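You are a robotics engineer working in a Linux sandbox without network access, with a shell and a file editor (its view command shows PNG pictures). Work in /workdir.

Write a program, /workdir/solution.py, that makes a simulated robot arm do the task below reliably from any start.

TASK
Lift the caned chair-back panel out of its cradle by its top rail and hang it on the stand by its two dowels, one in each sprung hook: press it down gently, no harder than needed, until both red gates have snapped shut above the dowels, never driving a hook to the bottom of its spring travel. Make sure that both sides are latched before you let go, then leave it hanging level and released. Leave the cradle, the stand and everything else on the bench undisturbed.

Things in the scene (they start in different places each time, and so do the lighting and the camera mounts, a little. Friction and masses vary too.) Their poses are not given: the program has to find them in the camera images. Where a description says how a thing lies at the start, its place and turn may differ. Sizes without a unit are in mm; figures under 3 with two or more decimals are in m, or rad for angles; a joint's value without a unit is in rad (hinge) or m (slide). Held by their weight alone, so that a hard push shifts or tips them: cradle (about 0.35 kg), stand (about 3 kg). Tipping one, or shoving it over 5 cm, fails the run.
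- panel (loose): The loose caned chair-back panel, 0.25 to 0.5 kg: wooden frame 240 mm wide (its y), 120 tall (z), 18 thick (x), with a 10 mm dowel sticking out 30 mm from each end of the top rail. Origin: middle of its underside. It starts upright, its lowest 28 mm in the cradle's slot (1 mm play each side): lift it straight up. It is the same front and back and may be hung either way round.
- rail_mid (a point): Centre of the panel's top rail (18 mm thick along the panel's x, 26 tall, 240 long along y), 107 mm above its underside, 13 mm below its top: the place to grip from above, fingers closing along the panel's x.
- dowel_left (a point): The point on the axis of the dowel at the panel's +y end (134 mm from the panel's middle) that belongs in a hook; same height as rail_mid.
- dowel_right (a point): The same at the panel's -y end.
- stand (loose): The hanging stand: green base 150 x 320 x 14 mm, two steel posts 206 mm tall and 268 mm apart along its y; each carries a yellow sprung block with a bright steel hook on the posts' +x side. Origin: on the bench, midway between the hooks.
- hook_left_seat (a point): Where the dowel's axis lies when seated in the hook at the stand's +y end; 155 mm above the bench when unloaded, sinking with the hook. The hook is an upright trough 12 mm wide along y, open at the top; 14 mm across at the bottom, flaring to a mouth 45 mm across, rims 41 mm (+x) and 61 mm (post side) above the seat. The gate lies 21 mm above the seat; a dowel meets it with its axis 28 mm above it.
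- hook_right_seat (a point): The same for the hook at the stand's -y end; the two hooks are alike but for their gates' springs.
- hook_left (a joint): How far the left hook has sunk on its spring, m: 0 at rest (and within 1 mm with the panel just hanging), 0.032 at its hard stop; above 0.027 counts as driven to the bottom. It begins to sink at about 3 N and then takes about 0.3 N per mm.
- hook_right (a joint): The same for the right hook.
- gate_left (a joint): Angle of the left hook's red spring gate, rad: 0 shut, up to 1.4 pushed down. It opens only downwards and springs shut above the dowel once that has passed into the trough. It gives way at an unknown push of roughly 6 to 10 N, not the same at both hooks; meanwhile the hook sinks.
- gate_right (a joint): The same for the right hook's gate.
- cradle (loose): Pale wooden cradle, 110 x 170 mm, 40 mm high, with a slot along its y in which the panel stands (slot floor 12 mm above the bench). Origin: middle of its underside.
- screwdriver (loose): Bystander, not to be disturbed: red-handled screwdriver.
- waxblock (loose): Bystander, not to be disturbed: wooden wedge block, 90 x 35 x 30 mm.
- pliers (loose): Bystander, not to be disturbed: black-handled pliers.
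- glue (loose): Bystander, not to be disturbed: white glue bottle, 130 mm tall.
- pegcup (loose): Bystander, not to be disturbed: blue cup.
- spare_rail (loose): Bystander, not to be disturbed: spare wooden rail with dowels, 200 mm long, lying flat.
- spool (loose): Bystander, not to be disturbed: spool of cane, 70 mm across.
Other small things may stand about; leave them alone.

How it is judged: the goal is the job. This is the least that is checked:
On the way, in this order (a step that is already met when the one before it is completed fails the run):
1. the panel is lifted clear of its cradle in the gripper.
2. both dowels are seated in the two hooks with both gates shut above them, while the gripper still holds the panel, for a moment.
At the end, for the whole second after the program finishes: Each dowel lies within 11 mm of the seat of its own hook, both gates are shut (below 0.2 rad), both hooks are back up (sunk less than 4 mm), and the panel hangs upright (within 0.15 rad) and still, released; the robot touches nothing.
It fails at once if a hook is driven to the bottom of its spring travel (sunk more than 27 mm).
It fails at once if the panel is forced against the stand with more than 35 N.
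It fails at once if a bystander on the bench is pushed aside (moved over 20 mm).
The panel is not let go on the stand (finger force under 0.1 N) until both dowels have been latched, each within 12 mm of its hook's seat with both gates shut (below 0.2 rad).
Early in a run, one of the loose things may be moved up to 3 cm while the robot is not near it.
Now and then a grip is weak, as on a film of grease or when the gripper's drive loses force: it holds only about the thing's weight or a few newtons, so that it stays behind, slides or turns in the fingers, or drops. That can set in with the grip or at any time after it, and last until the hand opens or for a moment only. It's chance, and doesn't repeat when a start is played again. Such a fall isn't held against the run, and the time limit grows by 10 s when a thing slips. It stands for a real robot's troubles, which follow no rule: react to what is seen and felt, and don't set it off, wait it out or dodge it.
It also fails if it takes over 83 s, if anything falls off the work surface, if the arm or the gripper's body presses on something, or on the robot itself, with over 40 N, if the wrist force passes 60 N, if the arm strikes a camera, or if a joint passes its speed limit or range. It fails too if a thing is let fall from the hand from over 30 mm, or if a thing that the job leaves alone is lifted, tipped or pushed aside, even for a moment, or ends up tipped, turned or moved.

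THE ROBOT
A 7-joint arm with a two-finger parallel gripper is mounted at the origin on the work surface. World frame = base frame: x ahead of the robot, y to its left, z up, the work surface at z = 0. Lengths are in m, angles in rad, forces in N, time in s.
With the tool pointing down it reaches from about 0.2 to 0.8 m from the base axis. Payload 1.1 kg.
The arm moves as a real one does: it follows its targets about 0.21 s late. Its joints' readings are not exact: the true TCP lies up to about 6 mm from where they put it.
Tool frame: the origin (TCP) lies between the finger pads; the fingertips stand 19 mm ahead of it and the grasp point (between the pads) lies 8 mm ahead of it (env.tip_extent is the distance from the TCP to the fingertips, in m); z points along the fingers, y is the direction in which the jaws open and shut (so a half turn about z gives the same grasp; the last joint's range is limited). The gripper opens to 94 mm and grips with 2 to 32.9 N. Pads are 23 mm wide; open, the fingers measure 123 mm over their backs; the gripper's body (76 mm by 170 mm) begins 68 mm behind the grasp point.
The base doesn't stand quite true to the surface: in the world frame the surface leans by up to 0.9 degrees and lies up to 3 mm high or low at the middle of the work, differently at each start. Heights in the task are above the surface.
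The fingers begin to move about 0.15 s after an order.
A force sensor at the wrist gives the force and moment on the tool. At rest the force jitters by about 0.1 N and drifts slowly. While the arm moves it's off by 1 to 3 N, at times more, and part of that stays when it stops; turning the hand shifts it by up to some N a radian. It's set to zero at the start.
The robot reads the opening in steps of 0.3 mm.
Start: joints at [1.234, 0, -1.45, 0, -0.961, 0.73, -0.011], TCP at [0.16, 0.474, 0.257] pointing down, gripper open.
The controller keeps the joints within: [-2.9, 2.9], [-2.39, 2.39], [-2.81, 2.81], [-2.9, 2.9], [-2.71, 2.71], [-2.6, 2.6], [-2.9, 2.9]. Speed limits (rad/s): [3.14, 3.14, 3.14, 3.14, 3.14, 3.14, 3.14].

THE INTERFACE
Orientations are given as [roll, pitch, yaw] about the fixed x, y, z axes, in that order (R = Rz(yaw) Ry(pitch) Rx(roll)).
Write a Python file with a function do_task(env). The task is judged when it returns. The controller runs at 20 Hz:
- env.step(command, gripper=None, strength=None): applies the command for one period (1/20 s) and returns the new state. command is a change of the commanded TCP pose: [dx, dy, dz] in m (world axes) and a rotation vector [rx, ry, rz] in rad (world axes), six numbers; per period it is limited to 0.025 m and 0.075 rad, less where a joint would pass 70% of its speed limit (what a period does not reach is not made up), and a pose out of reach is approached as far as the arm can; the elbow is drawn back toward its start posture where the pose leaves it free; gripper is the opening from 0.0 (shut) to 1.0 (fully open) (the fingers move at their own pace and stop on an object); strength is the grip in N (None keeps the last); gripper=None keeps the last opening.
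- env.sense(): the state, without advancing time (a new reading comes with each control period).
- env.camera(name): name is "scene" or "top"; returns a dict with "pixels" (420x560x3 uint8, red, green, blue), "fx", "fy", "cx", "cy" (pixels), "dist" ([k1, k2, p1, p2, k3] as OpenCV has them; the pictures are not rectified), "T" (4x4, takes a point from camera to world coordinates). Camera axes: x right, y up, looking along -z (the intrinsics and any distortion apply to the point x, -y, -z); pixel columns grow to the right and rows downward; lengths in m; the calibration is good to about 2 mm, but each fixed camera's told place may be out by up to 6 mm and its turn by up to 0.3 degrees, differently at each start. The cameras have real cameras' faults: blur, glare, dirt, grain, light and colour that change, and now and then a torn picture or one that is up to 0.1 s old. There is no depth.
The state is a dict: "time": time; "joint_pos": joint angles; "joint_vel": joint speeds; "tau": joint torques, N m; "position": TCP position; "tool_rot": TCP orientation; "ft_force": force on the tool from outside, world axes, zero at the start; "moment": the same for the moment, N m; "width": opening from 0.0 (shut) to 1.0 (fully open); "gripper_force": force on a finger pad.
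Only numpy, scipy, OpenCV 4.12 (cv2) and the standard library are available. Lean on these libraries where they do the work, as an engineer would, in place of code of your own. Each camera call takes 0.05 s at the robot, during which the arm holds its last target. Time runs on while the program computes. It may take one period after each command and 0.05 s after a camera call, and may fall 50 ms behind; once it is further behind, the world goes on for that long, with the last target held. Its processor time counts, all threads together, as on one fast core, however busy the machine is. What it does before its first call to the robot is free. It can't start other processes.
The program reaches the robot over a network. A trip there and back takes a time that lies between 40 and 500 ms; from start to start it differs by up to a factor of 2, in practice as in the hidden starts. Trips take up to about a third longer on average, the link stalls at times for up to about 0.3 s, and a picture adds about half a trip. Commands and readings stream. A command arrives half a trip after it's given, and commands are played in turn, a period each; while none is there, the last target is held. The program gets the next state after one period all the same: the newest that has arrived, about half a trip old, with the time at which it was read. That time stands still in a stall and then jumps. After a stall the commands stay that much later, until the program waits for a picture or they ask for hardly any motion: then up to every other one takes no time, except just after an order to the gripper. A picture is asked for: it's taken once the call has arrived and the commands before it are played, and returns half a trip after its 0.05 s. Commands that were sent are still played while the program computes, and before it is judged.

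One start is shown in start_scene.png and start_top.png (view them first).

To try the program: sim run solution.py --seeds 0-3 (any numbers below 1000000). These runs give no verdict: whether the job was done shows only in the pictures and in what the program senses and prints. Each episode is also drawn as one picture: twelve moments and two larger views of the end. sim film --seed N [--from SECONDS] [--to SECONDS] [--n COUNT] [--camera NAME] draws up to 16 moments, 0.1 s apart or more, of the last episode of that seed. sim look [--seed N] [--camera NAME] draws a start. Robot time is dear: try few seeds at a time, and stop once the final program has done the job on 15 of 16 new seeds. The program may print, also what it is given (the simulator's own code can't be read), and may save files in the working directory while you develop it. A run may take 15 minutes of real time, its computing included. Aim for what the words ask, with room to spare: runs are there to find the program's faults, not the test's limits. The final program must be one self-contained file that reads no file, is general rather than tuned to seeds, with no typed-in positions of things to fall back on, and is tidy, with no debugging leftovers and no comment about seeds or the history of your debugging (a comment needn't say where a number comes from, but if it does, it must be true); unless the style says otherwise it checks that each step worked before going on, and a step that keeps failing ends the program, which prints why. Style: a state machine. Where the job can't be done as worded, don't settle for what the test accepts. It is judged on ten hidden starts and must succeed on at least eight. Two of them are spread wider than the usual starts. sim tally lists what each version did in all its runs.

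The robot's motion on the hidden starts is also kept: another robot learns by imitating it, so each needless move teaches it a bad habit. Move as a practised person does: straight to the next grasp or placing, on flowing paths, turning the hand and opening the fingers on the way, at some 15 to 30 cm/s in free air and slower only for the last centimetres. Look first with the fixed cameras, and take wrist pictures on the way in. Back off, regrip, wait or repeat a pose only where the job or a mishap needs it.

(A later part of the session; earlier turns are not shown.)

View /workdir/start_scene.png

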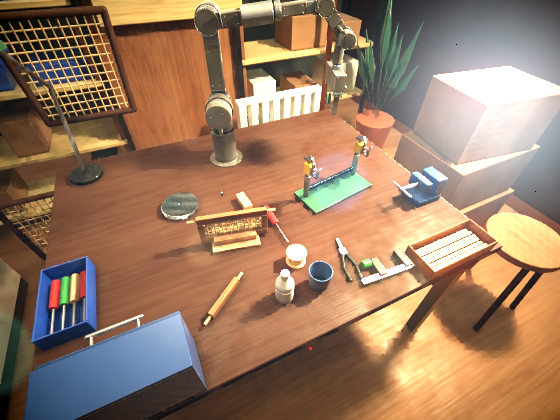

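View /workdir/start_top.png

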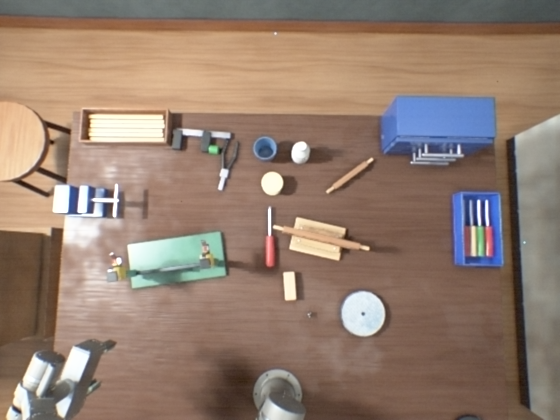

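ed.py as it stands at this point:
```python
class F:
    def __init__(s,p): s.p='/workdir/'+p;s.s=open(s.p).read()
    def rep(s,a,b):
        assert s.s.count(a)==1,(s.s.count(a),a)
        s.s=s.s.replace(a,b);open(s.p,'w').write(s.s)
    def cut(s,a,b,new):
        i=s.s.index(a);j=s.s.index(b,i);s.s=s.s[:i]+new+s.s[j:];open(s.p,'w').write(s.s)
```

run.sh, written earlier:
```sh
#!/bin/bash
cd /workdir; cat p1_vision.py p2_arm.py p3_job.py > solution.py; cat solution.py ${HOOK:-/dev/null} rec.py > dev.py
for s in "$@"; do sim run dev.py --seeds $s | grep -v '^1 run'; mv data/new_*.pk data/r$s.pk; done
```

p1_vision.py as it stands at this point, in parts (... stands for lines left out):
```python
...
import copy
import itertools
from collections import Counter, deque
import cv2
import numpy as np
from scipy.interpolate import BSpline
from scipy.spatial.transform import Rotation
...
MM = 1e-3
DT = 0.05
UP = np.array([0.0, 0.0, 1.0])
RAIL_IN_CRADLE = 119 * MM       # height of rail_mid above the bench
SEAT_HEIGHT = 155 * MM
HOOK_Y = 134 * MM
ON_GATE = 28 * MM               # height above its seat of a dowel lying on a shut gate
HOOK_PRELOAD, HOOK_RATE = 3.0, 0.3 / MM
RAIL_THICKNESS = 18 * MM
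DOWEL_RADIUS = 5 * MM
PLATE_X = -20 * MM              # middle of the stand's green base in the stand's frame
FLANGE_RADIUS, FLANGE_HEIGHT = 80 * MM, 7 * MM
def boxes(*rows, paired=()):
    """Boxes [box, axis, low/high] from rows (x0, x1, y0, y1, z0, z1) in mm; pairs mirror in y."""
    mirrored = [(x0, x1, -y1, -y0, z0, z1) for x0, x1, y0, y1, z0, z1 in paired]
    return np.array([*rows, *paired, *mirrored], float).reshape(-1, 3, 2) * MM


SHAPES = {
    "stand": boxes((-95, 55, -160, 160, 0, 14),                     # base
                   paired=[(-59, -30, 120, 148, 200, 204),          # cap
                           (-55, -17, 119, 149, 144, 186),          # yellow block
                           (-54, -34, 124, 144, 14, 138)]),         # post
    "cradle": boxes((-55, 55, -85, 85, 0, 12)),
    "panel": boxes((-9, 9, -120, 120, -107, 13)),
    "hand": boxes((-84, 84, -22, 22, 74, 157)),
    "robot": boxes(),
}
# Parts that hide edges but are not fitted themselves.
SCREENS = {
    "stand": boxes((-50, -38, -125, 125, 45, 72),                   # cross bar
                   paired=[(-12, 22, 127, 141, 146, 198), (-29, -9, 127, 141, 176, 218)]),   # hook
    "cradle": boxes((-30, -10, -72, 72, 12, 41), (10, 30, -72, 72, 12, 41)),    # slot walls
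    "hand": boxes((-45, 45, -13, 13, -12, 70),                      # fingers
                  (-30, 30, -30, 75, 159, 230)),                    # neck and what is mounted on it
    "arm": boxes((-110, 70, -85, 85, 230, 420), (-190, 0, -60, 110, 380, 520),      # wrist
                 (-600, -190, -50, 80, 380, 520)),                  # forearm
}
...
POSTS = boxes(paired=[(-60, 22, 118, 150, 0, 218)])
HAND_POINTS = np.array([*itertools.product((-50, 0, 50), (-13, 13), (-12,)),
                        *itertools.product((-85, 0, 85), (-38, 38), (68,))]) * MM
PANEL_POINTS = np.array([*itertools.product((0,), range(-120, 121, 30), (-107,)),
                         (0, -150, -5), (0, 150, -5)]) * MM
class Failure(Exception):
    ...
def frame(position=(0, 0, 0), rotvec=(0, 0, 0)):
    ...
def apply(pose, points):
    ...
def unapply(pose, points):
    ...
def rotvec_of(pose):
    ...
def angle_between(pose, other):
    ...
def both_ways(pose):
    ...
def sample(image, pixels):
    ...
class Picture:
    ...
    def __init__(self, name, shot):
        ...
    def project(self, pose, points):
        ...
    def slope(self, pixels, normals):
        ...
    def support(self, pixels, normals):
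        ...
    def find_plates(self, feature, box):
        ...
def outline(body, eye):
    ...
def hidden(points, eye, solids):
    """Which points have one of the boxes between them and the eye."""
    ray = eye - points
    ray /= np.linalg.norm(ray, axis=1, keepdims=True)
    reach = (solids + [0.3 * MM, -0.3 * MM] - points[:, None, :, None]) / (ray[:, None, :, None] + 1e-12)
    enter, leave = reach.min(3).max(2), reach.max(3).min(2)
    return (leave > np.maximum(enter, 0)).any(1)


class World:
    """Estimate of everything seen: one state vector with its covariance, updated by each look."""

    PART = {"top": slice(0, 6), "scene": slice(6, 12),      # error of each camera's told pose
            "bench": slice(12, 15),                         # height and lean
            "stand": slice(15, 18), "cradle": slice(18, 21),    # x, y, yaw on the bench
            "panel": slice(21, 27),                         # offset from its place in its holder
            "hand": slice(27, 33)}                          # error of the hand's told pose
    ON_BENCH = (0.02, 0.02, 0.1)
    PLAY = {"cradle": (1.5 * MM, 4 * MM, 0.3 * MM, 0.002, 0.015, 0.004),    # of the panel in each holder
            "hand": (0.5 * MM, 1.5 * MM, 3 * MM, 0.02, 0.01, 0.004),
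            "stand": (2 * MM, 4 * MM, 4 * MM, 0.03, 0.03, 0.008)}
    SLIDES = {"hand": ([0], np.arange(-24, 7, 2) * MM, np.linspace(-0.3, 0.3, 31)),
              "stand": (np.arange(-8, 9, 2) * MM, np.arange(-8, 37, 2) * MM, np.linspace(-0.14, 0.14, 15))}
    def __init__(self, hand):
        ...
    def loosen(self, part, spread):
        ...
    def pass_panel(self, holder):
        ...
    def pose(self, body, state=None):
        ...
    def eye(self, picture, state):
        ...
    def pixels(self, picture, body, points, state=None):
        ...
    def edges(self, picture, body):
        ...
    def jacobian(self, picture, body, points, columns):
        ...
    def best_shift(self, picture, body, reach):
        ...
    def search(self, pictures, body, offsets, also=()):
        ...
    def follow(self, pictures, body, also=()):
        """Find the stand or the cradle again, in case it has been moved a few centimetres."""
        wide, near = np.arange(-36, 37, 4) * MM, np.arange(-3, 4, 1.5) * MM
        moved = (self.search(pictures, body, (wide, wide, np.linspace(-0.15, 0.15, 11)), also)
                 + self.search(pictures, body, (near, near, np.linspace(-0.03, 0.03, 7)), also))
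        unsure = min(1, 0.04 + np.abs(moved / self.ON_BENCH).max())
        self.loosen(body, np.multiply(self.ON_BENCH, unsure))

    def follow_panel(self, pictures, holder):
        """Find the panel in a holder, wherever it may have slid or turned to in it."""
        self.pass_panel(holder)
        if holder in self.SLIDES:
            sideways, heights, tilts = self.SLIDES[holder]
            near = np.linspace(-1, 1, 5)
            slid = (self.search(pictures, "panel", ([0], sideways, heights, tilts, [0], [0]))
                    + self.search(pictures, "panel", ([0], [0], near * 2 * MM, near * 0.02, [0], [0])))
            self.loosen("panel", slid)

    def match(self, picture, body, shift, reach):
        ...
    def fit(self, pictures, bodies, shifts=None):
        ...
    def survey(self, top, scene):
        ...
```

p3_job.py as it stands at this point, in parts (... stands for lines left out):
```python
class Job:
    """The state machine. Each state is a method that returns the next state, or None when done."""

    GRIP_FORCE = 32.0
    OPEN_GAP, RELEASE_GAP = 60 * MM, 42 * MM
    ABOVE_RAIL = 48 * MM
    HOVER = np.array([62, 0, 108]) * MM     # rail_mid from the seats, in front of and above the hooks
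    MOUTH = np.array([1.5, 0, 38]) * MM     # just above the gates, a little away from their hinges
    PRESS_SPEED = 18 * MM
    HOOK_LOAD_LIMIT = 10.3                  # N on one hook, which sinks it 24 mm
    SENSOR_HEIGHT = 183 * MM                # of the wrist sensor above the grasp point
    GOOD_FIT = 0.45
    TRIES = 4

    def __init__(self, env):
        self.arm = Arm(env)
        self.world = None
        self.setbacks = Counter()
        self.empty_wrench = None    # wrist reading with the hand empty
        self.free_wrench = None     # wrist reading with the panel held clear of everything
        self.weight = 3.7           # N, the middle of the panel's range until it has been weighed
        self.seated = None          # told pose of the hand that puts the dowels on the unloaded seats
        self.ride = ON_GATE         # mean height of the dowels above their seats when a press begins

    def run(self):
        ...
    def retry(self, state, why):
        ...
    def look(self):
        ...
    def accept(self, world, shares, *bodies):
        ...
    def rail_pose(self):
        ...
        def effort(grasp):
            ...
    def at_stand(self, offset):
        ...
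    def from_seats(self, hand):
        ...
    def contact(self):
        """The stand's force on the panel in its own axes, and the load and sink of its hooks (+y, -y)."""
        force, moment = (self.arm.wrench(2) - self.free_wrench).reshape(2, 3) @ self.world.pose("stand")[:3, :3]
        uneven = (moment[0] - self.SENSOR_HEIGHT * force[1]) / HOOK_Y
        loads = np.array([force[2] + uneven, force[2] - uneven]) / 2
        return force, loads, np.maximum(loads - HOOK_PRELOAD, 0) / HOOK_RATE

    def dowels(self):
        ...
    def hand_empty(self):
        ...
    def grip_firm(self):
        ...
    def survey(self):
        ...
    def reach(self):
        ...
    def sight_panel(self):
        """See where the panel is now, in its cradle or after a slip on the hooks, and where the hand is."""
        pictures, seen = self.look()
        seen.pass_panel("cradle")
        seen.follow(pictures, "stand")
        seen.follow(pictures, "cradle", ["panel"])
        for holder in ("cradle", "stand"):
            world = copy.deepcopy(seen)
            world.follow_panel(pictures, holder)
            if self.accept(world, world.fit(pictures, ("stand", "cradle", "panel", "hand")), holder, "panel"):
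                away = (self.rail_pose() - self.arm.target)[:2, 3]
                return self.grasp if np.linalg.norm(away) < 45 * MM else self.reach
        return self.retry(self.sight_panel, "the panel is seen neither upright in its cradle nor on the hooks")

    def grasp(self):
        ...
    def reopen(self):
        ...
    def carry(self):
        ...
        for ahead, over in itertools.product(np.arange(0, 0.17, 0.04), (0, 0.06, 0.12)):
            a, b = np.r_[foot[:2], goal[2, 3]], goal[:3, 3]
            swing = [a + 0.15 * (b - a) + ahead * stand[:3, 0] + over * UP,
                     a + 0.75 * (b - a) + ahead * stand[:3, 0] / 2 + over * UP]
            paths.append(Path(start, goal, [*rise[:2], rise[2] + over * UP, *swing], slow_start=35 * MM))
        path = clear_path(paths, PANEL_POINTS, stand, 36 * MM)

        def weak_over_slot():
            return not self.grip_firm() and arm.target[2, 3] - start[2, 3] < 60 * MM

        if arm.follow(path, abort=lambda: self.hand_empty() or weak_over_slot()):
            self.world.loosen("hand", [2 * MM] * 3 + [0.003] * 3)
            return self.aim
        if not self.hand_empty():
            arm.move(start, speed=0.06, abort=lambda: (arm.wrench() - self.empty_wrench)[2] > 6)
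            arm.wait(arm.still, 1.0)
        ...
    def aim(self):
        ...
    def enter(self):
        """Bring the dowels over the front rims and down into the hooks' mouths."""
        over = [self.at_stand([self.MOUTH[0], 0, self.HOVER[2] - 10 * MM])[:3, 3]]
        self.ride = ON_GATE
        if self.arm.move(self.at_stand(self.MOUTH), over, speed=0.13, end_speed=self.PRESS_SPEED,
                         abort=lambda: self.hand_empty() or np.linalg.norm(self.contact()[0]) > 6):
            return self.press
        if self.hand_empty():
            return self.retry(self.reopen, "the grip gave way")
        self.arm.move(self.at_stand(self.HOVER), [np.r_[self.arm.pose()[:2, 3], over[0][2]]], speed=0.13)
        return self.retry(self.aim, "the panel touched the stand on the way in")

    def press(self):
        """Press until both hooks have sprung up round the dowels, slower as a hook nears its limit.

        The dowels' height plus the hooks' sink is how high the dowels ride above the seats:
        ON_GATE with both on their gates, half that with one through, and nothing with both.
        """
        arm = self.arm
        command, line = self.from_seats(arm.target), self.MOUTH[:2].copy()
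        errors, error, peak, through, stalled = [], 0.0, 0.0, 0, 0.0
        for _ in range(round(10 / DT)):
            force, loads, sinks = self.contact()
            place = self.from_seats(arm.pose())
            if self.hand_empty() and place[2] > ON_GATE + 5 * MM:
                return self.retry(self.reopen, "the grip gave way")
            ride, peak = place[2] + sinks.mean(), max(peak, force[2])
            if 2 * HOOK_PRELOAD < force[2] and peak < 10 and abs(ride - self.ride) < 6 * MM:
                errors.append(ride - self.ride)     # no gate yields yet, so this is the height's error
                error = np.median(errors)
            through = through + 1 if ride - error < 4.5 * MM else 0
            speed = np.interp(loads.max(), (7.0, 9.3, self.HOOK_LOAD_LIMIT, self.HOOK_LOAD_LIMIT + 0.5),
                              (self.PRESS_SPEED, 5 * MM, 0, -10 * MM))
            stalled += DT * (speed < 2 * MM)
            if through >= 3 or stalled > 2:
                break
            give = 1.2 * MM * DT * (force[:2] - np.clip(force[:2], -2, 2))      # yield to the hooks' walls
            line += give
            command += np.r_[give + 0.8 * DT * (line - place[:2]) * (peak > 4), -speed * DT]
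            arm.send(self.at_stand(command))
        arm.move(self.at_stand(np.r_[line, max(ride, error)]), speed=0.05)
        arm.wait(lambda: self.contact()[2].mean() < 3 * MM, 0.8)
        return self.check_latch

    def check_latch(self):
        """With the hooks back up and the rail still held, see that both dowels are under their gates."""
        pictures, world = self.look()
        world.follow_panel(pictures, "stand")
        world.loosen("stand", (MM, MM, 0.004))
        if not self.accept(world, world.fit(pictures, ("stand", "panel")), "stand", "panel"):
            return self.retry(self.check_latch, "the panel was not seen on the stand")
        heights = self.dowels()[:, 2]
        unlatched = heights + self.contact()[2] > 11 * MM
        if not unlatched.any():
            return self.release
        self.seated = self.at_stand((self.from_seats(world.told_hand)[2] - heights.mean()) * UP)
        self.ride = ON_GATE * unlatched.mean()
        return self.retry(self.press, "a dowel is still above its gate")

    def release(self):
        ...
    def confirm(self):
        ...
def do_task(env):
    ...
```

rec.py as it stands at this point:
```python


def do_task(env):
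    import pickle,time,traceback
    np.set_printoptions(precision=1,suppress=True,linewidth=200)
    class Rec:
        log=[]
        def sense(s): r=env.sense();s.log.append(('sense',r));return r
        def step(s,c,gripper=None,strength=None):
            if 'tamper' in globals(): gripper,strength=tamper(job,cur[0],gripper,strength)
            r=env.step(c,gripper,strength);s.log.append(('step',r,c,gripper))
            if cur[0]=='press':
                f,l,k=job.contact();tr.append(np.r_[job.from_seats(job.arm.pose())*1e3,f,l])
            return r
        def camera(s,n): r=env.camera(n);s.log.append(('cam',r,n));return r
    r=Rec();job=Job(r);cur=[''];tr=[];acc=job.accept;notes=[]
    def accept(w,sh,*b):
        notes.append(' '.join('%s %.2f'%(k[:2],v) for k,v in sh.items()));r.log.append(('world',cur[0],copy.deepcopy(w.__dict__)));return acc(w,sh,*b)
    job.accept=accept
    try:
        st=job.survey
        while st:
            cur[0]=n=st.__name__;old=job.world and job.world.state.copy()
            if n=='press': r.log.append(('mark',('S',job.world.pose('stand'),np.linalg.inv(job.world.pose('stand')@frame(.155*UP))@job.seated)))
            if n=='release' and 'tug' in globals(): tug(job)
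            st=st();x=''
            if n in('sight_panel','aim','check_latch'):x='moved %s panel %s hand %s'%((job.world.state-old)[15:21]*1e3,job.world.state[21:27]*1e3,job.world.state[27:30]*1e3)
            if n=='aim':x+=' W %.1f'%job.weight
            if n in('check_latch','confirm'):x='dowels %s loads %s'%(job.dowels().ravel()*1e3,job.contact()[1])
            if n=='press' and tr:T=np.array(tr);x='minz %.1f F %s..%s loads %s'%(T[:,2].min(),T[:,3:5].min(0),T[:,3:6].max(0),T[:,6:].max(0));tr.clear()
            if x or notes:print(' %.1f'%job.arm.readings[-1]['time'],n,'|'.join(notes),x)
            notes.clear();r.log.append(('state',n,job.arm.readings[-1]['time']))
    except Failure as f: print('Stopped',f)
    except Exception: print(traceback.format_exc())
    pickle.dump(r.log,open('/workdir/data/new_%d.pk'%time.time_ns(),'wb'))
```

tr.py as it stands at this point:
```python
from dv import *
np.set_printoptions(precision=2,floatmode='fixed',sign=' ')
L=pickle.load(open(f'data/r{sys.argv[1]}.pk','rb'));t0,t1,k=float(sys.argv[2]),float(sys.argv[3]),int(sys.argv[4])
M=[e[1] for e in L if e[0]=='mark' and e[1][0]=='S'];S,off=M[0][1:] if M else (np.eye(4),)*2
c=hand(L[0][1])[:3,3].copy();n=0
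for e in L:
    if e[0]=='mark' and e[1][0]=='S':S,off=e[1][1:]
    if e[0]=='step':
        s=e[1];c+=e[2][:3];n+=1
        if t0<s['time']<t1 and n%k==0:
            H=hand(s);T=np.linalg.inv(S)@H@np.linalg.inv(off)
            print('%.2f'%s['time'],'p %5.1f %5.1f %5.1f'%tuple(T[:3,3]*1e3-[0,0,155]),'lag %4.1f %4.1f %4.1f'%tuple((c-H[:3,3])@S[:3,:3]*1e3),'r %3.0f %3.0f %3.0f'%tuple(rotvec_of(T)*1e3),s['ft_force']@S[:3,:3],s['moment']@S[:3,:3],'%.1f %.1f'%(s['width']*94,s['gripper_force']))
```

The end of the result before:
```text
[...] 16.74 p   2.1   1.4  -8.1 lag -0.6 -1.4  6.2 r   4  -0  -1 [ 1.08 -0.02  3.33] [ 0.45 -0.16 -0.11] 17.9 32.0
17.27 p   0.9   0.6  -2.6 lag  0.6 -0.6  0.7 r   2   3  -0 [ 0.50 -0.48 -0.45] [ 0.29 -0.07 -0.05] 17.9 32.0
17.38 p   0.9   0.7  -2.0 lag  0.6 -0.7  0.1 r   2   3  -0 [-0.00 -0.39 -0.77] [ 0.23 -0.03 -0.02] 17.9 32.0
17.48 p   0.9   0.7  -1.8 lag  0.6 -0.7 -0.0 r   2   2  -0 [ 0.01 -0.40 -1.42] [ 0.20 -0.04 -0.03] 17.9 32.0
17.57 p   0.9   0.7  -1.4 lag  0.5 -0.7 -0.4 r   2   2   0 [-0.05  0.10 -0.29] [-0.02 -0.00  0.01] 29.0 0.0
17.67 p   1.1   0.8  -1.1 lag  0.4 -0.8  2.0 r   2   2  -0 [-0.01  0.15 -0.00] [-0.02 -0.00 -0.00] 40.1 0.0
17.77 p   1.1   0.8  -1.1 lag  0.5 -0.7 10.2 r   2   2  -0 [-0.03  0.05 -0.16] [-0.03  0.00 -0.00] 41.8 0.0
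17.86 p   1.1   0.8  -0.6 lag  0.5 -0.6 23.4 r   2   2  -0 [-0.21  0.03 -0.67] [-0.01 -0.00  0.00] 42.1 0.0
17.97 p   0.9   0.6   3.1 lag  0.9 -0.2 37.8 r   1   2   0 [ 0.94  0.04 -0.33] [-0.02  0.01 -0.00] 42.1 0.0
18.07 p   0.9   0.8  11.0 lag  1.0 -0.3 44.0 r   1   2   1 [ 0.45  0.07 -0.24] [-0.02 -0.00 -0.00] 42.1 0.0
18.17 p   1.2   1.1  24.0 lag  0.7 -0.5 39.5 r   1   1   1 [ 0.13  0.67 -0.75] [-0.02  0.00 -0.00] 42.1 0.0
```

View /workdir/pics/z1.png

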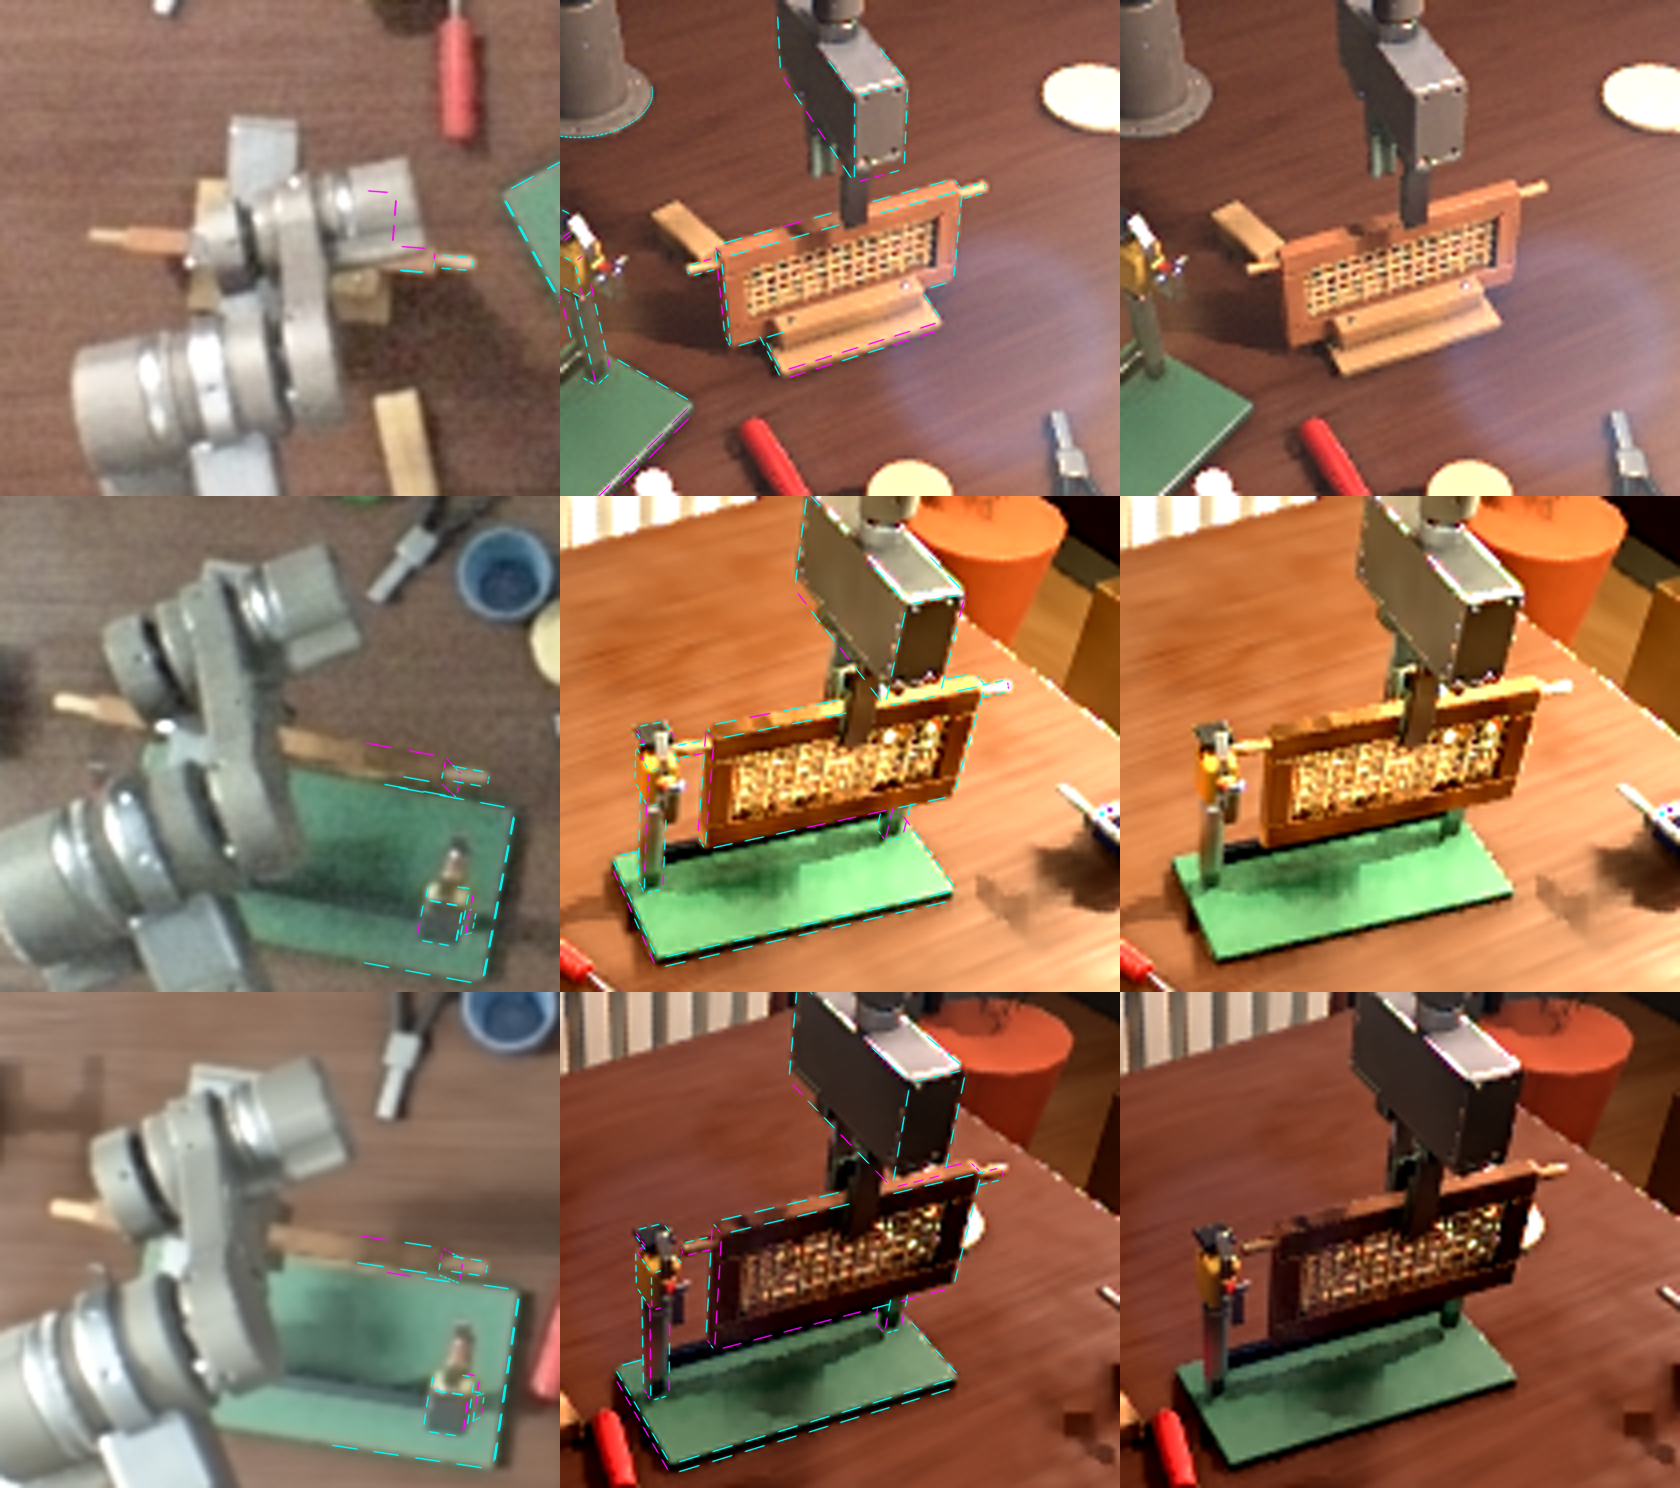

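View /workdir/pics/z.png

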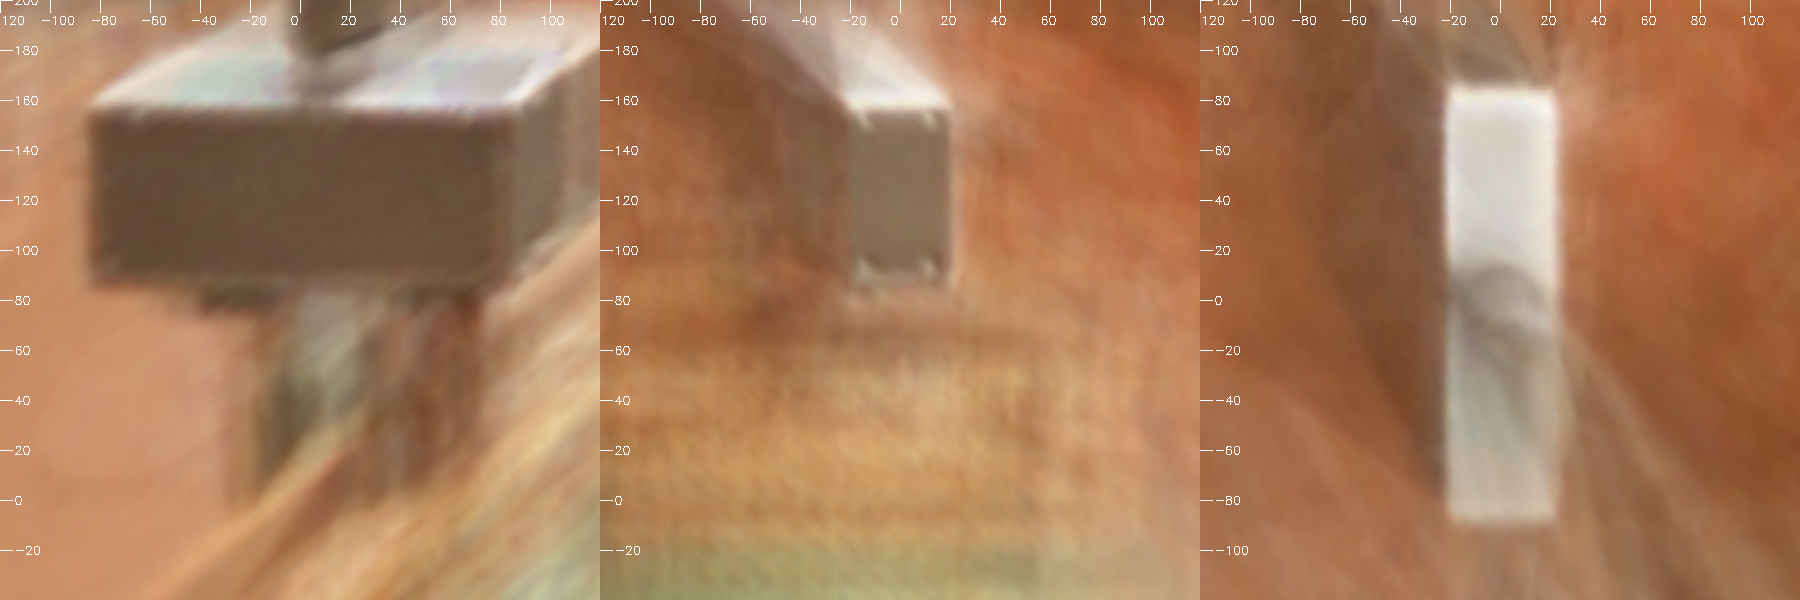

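```bash
cd /workdir; python3 - <<'E'
from ed import F
v=F('p1_vision.py')
v.rep("(-84, 84, -22, 22, 74, 157)","(-85, 85, -22, 22, 88, 160)")
v.rep("(-45, 45, -13, 13, -12, 70)","(-45, 45, -13, 13, -12, 80)")
v.rep("-30, 75, 159, 230","-30, 75, 162, 230")
v.rep("(-55, 55, -85, 85, 0, 12)","(-55, 55, -85, 85, 0, 10)")
v.rep("(-110, 70, -85, 85, 230, 420)","(-110, 70, -100, 70, 230, 420)")
v.cut("        unsure = min(1,","    def follow_panel","""        if np.abs(moved / self.ON_BENCH).max() > 0.22:
            self.loosen(body, self.ON_BENCH)
        else:
            self.state[self.PART[body]] -= moved
            self.loosen(body, self.NUDGED)

""")
v.rep("    ON_BENCH = (0.02, 0.02, 0.1)\n","    ON_BENCH, NUDGED = (20 * MM, 20 * MM, 0.1), (MM, MM, 0.003)\n")
j=F('p3_job.py')
j.rep('"hand")), holder, "panel"):','"hand")), "panel"):')
j.rep('(MM, MM, 0.004)','world.NUDGED')
j.rep("[1.5, 0, 38]) * MM ","[1, 0, 38]) * MM   ")
j.rep("start[2, 3] < 60 * MM","start[2, 3] < 24 * MM")
j.s=j.s.replace("weak_over_slot","weak_in_slot")
j.cut("            speed = np.interp(loads.max()","            give = ","""            speed = min(np.interp(loads.max(), self.HOOK_LOADS, self.PRESS_SPEEDS),
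                        np.interp(ride - error, (8 * MM, 14 * MM), (9 * MM, self.PRESS_SPEEDS[0])))
            stalled += DT * (speed < 1.5 * MM)
            self.felt_latched = through >= 2
            if self.felt_latched or stalled > 2.5:
                break
""")
j.cut("    PRESS_SPEED =","    SENSOR_HEIGHT","""    HOOK_LOADS = (6.5, 7.8, 9.3, 10.3, 10.8)    # N on the more loaded hook; 10.3 N sinks it 24 mm
    PRESS_SPEEDS = np.array([18, 9, 4, 0, -10]) * MM
""")
j.rep("end_speed=self.PRESS_SPEED,","end_speed=self.PRESS_SPEEDS[0],")
j.rep("round(10 / DT)","round(12 / DT)")
j.rep("if not unlatched.any():","if self.felt_latched and not unlatched.any():")
j.rep('"a dowel is still above its gate"','"the dowels are not both latched"')
j.rep("when a press begins\n","when a press begins\n        self.felt_latched = False\n")
r=F('rec.py')
r.rep("r=env.step(c,gripper,strength);","r=env.step(c,gripper,strength);r['raw']=r['gripper_force']\n            if 'tamper' in globals() and r['gripper_force']>.5:r['gripper_force']=32.\n            ")
F('tr.py').rep("s['gripper_force']","s.get('raw',s['gripper_force'])")
E
cat > h_press.py <<'E'

_T={}
def tamper(job,st,g,s):
    if st=='press' and not _T and job.contact()[0][2]>4:_T[1]=1;return 0.,2.
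    return g,s
E
cat > h_lift.py <<'E'

_T={}
def tamper(job,st,g,s):
    if s and not _T:_T[1]=1;return g,2.
    return g,s
E
HOOK=h_press.py bash run.sh 16; python3 tr.py 16 11 40 5 | cut -c1-26,50-130;  HOOK=h_lift.py bash run.sh 8
```

```text
seed 16: ran (43.11 s, 0.83 s of it while the program computed)
  peaks (forces smoothed over 0.04 s; joint_speed as a share of its limit): {'wrist_N': 15.67, 'joint_speed': 0.32}
  printed:
     0.4 survey st 0.72 cr 0.79 pa 0.95 ro 1.00 
     3.8 sight_panel st 0.70 cr 0.79 pa 0.88 ha 0.88 moved [ -6.7 -17.4  -2.9   0.4   0.8  -0. ] panel [ 0.3  0.9  0.  -0.2  8.7 -0.3] hand [-0.4 -1.8 -1. ]
     8.7 aim st 0.62 pa 0.82 ha 0.86 moved [ 0.1 -0.3  0.3  0.2 -0.1 -0.3] panel [ 0.   1.  -0.2  7.3 -1.3  0.6] hand [-2.3 -1.  -1.9] W 2.6
     12.5 press  minz 1.5 F [-1.9 -1.1]..[2.3 1.6 7.9] loads [4.1 3.8]
    13.0 s: the dowels are not both latched; next: press
     13.0 check_latch st 0.63 pa 0.88 dowels [ 0.4  1.  28.4  0.3  1.  29.6] loads [1.6 1.3]
     17.2 press  minz -7.8 F [-2.6 -2.6]..[ 2.   1.2 11. ] loads [6.2 5.1]
    17.6 s: the dowels are not both latched; next: press
     17.6 check_latch st 0.61 pa 0.83 dowels [ 0.7  0.7 19.   0.3  0.7 22.2] loads [5.8 4.2]
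     24.8 press  minz -11.5 F [-2.5 -1.9]..[ 3.9  1.9 18.3] loads [10.7  7.8]
    25.3 s: the dowels are not both latched; next: press
     25.3 check_latch st 0.75 pa 0.90 dowels [  0.    5.1 -11.6   0.3   6.7  17.5] loads [5.8 5.3]
     34.8 press  minz -10.6 F [-1.8 -2.6]..[ 3.2  3.8 17.9] loads [11.2  7.4]
    35.3 s: the dowels are not both latched; next: press
     35.3 check_latch st 0.70 pa 0.87 dowels [  0.    7.  -14.7   0.9   8.7  15. ] loads [6.8 4.9]
     41.2 press  minz -11.2 F [-2.9 -2.3]..[ 4.8  4.5 17. ] loads [10.8  6.9]
    Stopped the dowels are not both latched, 5 times
seed 16 drawn, picture: /workdir/pics/film_39_16.png
11.17 p   1.6  -0.2  26.4 -3  -4   0 [-1.43  1.94  5.53] [ 0.32  0.29 -0.01] 17.9 31.5
11.41 p   1.8  -0.8  20.1 -3  -3   0 [ 0.28  0.08  3.65] [-0.02  0.05 -0.01] 18.2 2.0
11.67 p   1.6  -0.5  13.8 1  -1   0 [ 1.26 -0.37  3.69] [-0.06 -0.22 -0.01] 17.9 2.0
11.92 p   1.3  -0.1   9.0 0  -0   1 [ 2.56 -0.11  4.11] [-0.07 -0.34 -0.01] 17.9 2.0
12.16 p   0.5   0.5   4.5 2   1   0 [ 1.87  0.49  3.81] [ 0.03 -0.38 -0.01] 17.2 2.0
12.41 p   0.2   0.4   1.5 2   1  -0 [ 0.94  0.11  4.29] [-0.01 -0.15 -0.02] 17.2 2.0
13.27 p   0.5   0.1  31.3 3   2  -0 [ 0.34 -0.07 -2.44] [-0.02 -0.03 -0.01] 17.2 2.0
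13.52 p   0.6  -0.2  31.4 2   2  -0 [ 0.55 -0.26 -2.74] [ 0.01 -0.02  0.00] 17.2 2.0
13.76 p   1.8  -1.0  30.4 -2  -3  -1 [ 0.81 -0.46 -1.53] [-0.02 -0.03  0.00] 17.2 2.0
14.02 p   1.5  -0.6  24.1 0  -2  -1 [-1.19 -0.00  3.50] [-0.03  0.25 -0.01] 17.2 2.0
14.27 p   1.4  -0.4  17.7 1  -2  -1 [ 0.32 -0.21  4.21] [-0.02 -0.01 -0.00] 17.2 2.0
14.53 p   1.3  -0.2  12.7 1  -1  -1 [ 1.21  0.21  4.01] [-0.04 -0.17 -0.01] 17.2 2.0
14.77 p   1.1   0.2   8.1 2  -1  -1 [ 1.57 -0.44  3.82] [-0.06 -0.15 -0.00] 17.2 2.0
15.02 p   0.7   0.8   3.0 4   1  -0 [-1.99  1.18  1.63] [ 0.09 -0.32  0.00] 5.4 3.2
15.27 p   0.7   0.7   0.1 3   0  -1 [-0.23  0.80  4.50] [ 0.09  0.08 -0.00] 4.0 2.0
15.53 p   0.9   0.5  -2.1 3   0  -1 [-1.16  0.85  5.83] [ 0.19  0.18  0.01] 4.0 2.0
15.77 p   0.9   0.4  -4.0 3   0  -1 [-1.74  0.98  6.76] [ 0.23  0.26  0.01] 4.4 2.0
16.02 p   1.0   0.3  -6.0 3   0  -0 [-2.32  1.05  7.83] [ 0.25  0.33  0.02] 4.4 2.0
16.27 p   1.0   0.2  -7.8 3   0  -0 [-2.10  1.02  8.23] [ 0.24  0.31 -0.00] 4.4 2.0
16.52 p   0.9   0.3  -7.6 3   1  -1 [ 0.31 -2.45  7.87] [-0.23 -0.01 -0.06] 4.4 2.0
16.77 p   0.9   0.4  -6.1 5   2  -1 [-0.61 -1.78  7.41] [-0.13  0.11 -0.01] 4.4 2.0
17.02 p   0.9   0.4  -5.9 5   2  -1 [-0.64 -1.72  7.47] [-0.13  0.13 -0.02] 4.4 2.0
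17.74 p   0.9   0.2  20.6 5   2  -1 [-0.84 -1.68  7.36] [-0.11  0.13 -0.01] 4.4 2.0
17.99 p   0.9   0.3  20.6 5   2  -1 [-0.77 -1.56  7.38] [-0.11  0.13 -0.02] 4.4 2.0
18.24 p   1.0   0.2  20.6 5   2  -1 [-2.55  0.69  7.47] [ 0.24  0.37  0.03] 4.4 2.0
18.50 p   1.4  -0.3  19.5 2  -1  -1 [-0.77  1.65  8.39] [ 0.33  0.14 -0.03] 4.4 2.0
18.73 p   1.6  -0.4  16.1 1  -2  -0 [-1.17  1.25  9.70] [ 0.30  0.16 -0.04] 4.4 2.0
19.00 p   2.1  -1.2  11.7 2  -4  -0 [-1.34 -0.95  9.01] [-0.02  0.20  0.02] 4.0 2.0
19.25 p   1.6  -0.5   6.4 0  -2  -0 [ 1.20 -0.51  5.92] [ 0.04 -0.12 -0.06] 4.0 2.0
19.49 p   1.6  -0.4   3.2 1  -3  -0 [ 0.25 -0.00  8.35] [ 0.07 -0.01 -0.03] 4.0 2.0
19.73 p   1.6  -0.4   0.4 1  -3  -0 [-0.04 -0.42  9.75] [ 0.12  0.03 -0.02] 4.0 2.0
19.99 p   1.7  -0.5  -2.9 2  -4  -0 [  0.05   0.08  11.37] [ 0.21  0.03 -0.02] 4.0 2.0
20.25 p   1.7  -0.4  -5.8 2  -4  -0 [  0.19   0.52  12.84] [ 0.30  0.01 -0.02] 4.0 2.0
20.50 p   1.7  -0.5  -7.7 3  -5  -0 [  0.32   0.29  14.13] [ 0.31  0.03 -0.02] 4.0 2.0
20.74 p   1.7  -0.4  -8.9 4  -5  -0 [  0.78   0.39  14.35] [ 0.35 -0.04 -0.04] 4.0 2.0
20.99 p   1.7  -0.4  -9.7 4  -6   0 [  0.56   0.25  14.71] [ 0.34 -0.04 -0.04] 4.0 2.0
21.25 p   1.7  -0.4 -10.3 5  -6  -0 [  1.27   0.55  14.95] [ 0.38 -0.13 -0.05] 4.0 2.0
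21.49 p   1.7  -0.4 -10.7 5  -6  -0 [  1.27   0.31  15.15] [ 0.34 -0.14 -0.05] 4.0 2.0
21.74 p   1.7  -0.4 -11.1 5  -7  -0 [ 1.57 -0.03 15.47] [ 0.31 -0.17 -0.06] 4.0 2.0
21.99 p   1.7  -0.4 -11.4 6  -7  -0 [ 1.70 -0.32 15.52] [ 0.26 -0.19 -0.07] 4.0 2.0
22.24 p   1.7  -0.4 -11.5 6  -7  -0 [ 2.08 -0.78 15.71] [ 0.22 -0.23 -0.07] 4.0 2.0
22.49 p   1.7  -0.4 -11.5 6  -7  -0 [ 1.92 -0.58 15.60] [ 0.23 -0.23 -0.07] 4.0 2.0
22.74 p   1.7  -0.4 -11.5 6  -7  -0 [ 1.93 -0.55 15.62] [ 0.23 -0.23 -0.08] 4.0 2.0
22.99 p   1.7  -0.4 -11.5 6  -7  -0 [ 1.85 -0.55 15.53] [ 0.23 -0.23 -0.08] 4.0 2.0
23.24 p   1.7  -0.3 -11.5 6  -7  -0 [ 2.63 -1.06 15.55] [ 0.21 -0.33 -0.10] 4.0 2.0
23.49 p   1.6  -0.2 -11.1 5  -7  -0 [ 3.26 -1.19 14.77] [ 0.20 -0.42 -0.12] 4.0 2.0
23.74 p   1.5  -0.1  -9.9 6  -7  -0 [ 3.53 -0.99 14.34] [ 0.20 -0.43 -0.11] 4.0 2.0
23.99 p   0.5   1.2  -9.0 1  -3  -0 [ 3.07 -0.87 13.07] [ 0.11 -0.42 -0.06] 4.0 2.0
24.24 p   0.4   1.1  -1.4 6   3  -0 [ 0.51  1.28  9.54] [ 0.24 -0.01  0.04] 4.0 2.0
24.50 p   0.5   1.1   0.8 8   4  -0 [-0.01  1.42  8.47] [ 0.28  0.03  0.04] 4.0 2.0
24.75 p   0.5   1.1   1.0 8   4  -0 [-0.05  1.36  8.57] [ 0.29  0.02  0.06] 4.0 2.0
25.48 p   0.5   1.0   2.9 8   4  -0 [ 0.05  1.46  8.46] [ 0.28  0.02  0.05] 4.0 2.0
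25.74 p   0.5   1.0   2.9 8   4  -0 [-0.00  1.47  8.55] [ 0.28  0.02  0.05] 4.0 2.0
25.98 p   0.6   0.9   2.9 7   4  -0 [-0.33  2.05  8.73] [ 0.44  0.08  0.05] 4.0 2.0
26.24 p   1.0   0.5   2.9 5   2  -0 [-0.93  3.13  8.57] [ 0.65  0.16  0.05] 4.0 2.0
26.49 p   1.2   0.1   0.7 5   2  -0 [-1.47  3.54 10.25] [ 0.73  0.25  0.07] 4.0 2.0
26.73 p   1.3   0.1  -2.3 5   1   0 [-1.37  3.54 11.62] [ 0.78  0.24  0.07] 4.0 2.0
26.98 p   1.3   0.1  -5.2 3   0   0 [-1.48  3.14 13.47] [ 0.80  0.23  0.06] 4.0 2.0
27.24 p   1.4   0.1  -7.1 2  -1  -1 [-0.18  3.25 14.11] [ 0.88  0.06  0.03] 4.0 2.0
27.49 p   1.4   0.1  -8.3 1  -2  -2 [  0.46   3.08  14.39] [ 0.84 -0.00  0.03] 4.0 2.0
27.73 p   1.4   0.1  -9.4 0  -3  -2 [  1.19   2.60  15.12] [ 0.80 -0.11  0.01] 4.0 2.0
27.99 p   1.4   0.2 -10.2 1  -3  -3 [  2.74   2.38  15.08] [ 0.79 -0.32 -0.04] 4.0 2.0
28.23 p   1.4   0.2 -10.6 1  -3  -4 [  3.06   1.38  15.23] [ 0.69 -0.34 -0.04] 4.0 2.0
28.48 p   1.4   0.2 -10.6 1  -3  -4 [  2.41   0.57  15.01] [ 0.58 -0.27 -0.04] 4.0 2.0
28.74 p   1.9   0.6 -10.6 1  -3  -3 [ 1.67 -1.16 14.56] [ 0.44 -0.15  0.01] 4.4 2.0
28.99 p   1.9   0.8 -10.0 1  -3  -4 [ 1.51 -1.87 13.41] [ 0.37 -0.14  0.01] 4.4 2.0
29.23 p   1.9   1.0  -8.2 2  -4  -4 [ 2.02 -2.18 13.08] [ 0.30 -0.19  0.00] 4.4 2.0
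29.48 p   1.7   1.6  -6.8 1  -4  -4 [ 2.32 -1.71 12.18] [ 0.30 -0.30 -0.02] 4.4 2.0
29.74 p   1.6   1.9  -6.1 1  -3  -4 [ 2.63 -2.09 11.68] [ 0.29 -0.31 -0.02] 4.4 2.0
29.98 p   1.6   1.9  -6.1 1  -3  -4 [ 2.49 -2.30 11.83] [ 0.27 -0.29 -0.02] 4.4 2.0
30.23 p   1.6   2.0  -6.1 1  -3  -4 [ 1.98 -1.96 11.64] [ 0.30 -0.23 -0.00] 4.4 2.0
30.49 p   1.6   2.0  -6.1 1  -3  -4 [ 1.99 -1.99 11.81] [ 0.30 -0.23 -0.01] 4.4 2.0
30.73 p   1.6   2.0  -6.1 1  -3  -4 [ 2.02 -1.98 11.71] [ 0.30 -0.24 -0.01] 4.4 2.0
30.98 p   1.6   2.0  -6.1 1  -3  -4 [ 1.95 -1.97 11.76] [ 0.30 -0.23 -0.00] 4.4 2.0
31.24 p   1.6   2.0  -6.1 1  -3  -4 [ 1.99 -1.94 11.60] [ 0.30 -0.23 -0.01] 4.4 2.0
31.48 p   1.6   2.0  -6.1 1  -3  -4 [ 2.13 -1.89 11.66] [ 0.30 -0.22 -0.01] 4.4 2.0
31.74 p   1.6   2.0  -6.1 1  -3  -4 [ 2.07 -2.06 11.73] [ 0.30 -0.23 -0.00] 4.4 2.0
31.98 p   1.6   2.0  -6.1 1  -3  -3 [ 1.51 -1.19 11.77] [ 0.40 -0.15  0.00] 4.4 2.0
32.23 p   1.6   1.9  -6.1 1  -3  -3 [ 1.06 -0.78 11.84] [ 0.45 -0.10  0.02] 4.4 2.0
32.48 p   1.6   1.9  -6.1 1  -4  -3 [ 0.64 -0.18 11.78] [ 0.54 -0.04  0.04] 4.4 2.0
32.74 p   1.6   1.9  -6.3 2  -4  -3 [ 0.72 -0.14 12.12] [ 0.53 -0.05  0.04] 4.4 2.0
32.98 p   1.6   1.9  -6.8 2  -4  -3 [ 0.82 -0.73 12.42] [ 0.47 -0.08  0.03] 4.4 2.0
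33.23 p   1.6   1.9  -7.1 2  -4  -3 [ 1.15 -0.97 12.51] [ 0.46 -0.10  0.03] 4.4 2.0
33.49 p   1.6   1.9  -7.2 3  -5  -3 [ 1.05 -1.11 12.56] [ 0.45 -0.12  0.02] 4.4 2.0
33.73 p   1.6   2.0  -7.3 3  -5  -3 [ 1.25 -1.11 12.41] [ 0.44 -0.13  0.02] 4.4 2.0
33.99 p   1.5   2.2  -6.1 0  -3  -4 [ 3.57 -0.31 10.31] [ 0.41 -0.42 -0.04] 4.4 2.0
34.23 p   1.5   2.2  -0.5 5   1  -4 [ 2.81  1.16  9.16] [ 0.41 -0.29 -0.02] 4.4 2.0
34.48 p   1.5   2.1   0.5 6   2  -4 [ 2.97  1.26  9.04] [ 0.44 -0.35 -0.04] 4.4 2.0
34.73 p   1.5   2.1   0.6 6   2  -4 [ 3.15  1.41  9.15] [ 0.43 -0.36 -0.04] 4.4 2.0
35.54 p   1.5   2.1   0.2 6   2  -4 [ 3.23  1.36  9.02] [ 0.43 -0.36 -0.03] 4.4 2.0
35.79 p   1.5   2.1   0.2 6   2  -4 [ 3.10  1.38  8.99] [ 0.43 -0.35 -0.03] 4.4 2.0
36.05 p   1.6   2.1   0.1 6   2  -3 [ 2.71  2.14  9.01] [ 0.53 -0.31 -0.01] 4.4 2.0
36.29 p   1.6   2.0   0.0 5   2  -3 [ 1.27  3.78  9.96] [ 0.77 -0.11  0.02] 4.4 2.0
36.54 p   1.7   2.0  -2.1 7   3  -2 [-0.52  4.55 10.65] [ 0.87  0.08  0.06] 4.4 2.0
36.79 p   1.9   1.6  -3.5 6   3  -2 [-1.60  4.62 11.38] [ 0.91  0.26  0.11] 4.4 2.0
37.04 p   2.0   1.5  -5.7 5   2  -2 [-2.28  4.27 12.52] [ 0.88  0.33  0.11] 4.4 2.0
37.29 p   1.9   1.5  -7.9 4   1  -2 [-2.62  2.77 13.54] [ 0.80  0.37  0.13] 4.4 2.0
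37.54 p   1.9   1.6  -9.4 3  -0  -2 [-2.36  1.56 13.95] [ 0.73  0.36  0.13] 4.4 2.0
37.69 p   1.9   1.6 -10.1 2  -1  -2 [-1.93  1.82 14.38] [ 0.72  0.31  0.12] 4.4 2.0
38.04 p   1.9   1.6 -10.9 1  -1  -2 [-1.24  1.08 14.33] [ 0.72  0.19  0.08] 4.4 2.0
38.29 p   1.9   1.6 -11.2 1  -2  -2 [-0.84  0.94 14.35] [ 0.67  0.15  0.08] 4.4 2.0
38.54 p   1.9   1.6 -11.2 1  -2  -2 [-0.84  0.72 14.36] [ 0.67  0.15  0.08] 4.4 2.0
38.79 p   1.9   1.6 -11.2 1  -2  -2 [-0.84  0.78 14.37] [ 0.68  0.14  0.09] 4.4 2.0
39.05 p   1.9   1.6 -11.2 1  -2  -2 [-0.87  0.91 14.28] [ 0.68  0.14  0.08] 4.4 2.0
39.29 p   1.9   1.6 -11.2 1  -1  -2 [-0.52  0.18 14.39] [ 0.60  0.09  0.06] 4.4 2.0
39.53 p   1.8   1.7 -10.8 1  -1  -2 [ 0.44 -0.64 13.71] [ 0.50 -0.03  0.03] 4.4 2.0
39.79 p   1.8   1.7  -9.3 0  -2  -2 [ 1.19 -1.06 12.75] [ 0.44 -0.12  0.01] 4.4 2.0
39.90 p   1.8   1.7  -8.8 0  -2  -2 [ 1.63 -1.22 12.49] [ 0.40 -0.15 -0.00] 4.4 2.0
seed 8: ran (23.93 s, 0.86 s of it while the program computed)
  peaks (forces smoothed over 0.04 s; joint_speed as a share of its limit): {'wrist_N': 9.03, 'joint_speed': 0.32}
  printed:
     0.5 survey st 0.74 cr 0.86 pa 0.76 ro 1.00 
     5.1 sight_panel st 0.70 cr 0.79 pa 0.78 ha 0.89 moved [15.9  3.1 -1.   0.5  0.5 -1.1] panel [-0.2 -0.5 -0.  -0.2  8.4 -0.7] hand [-0.9 -0.8  0.2]
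    7.8 s: the grip gave way; next: reopen
     9.0 sight_panel st 0.69 cr 0.75 pa 0.75 ha 0.86 moved [ 0.4  0.1  0.3  0.2  0.3 -1.7] panel [-0.3  1.   0.  -0.1 10.3 -0.8] hand [-1.3 -0.7 -0.3]
     15.0 aim st 0.75 pa 0.60 ha 0.77 moved [ 0.1  0.1  0.7  0.1  0.  -0.2] panel [ -0.1  -2.3  -2.  -29.7   9.8   2.4] hand [-1.  -2.2 -0.4] W 4.3
     19.8 press  minz -6.8 F [-2.  -2.1]..[ 2.4  1.7 13.5] loads [6.  7.6]
     20.4 check_latch st 0.68 pa 0.76 dowels [ 0.8 -2.3 -0.2  2.9 -2.3  1.9] loads [3.1 0.9]
    Done: the panel hangs latched in both hooks.
     22.5 confirm st 0.73 pa 0.68 dowels [-0.3 -0.8 -0.8  0.3 -0.8  0.6] loads [2.1 2.2]
seed 8 drawn, picture: /workdir/pics/film_40_8.png
```

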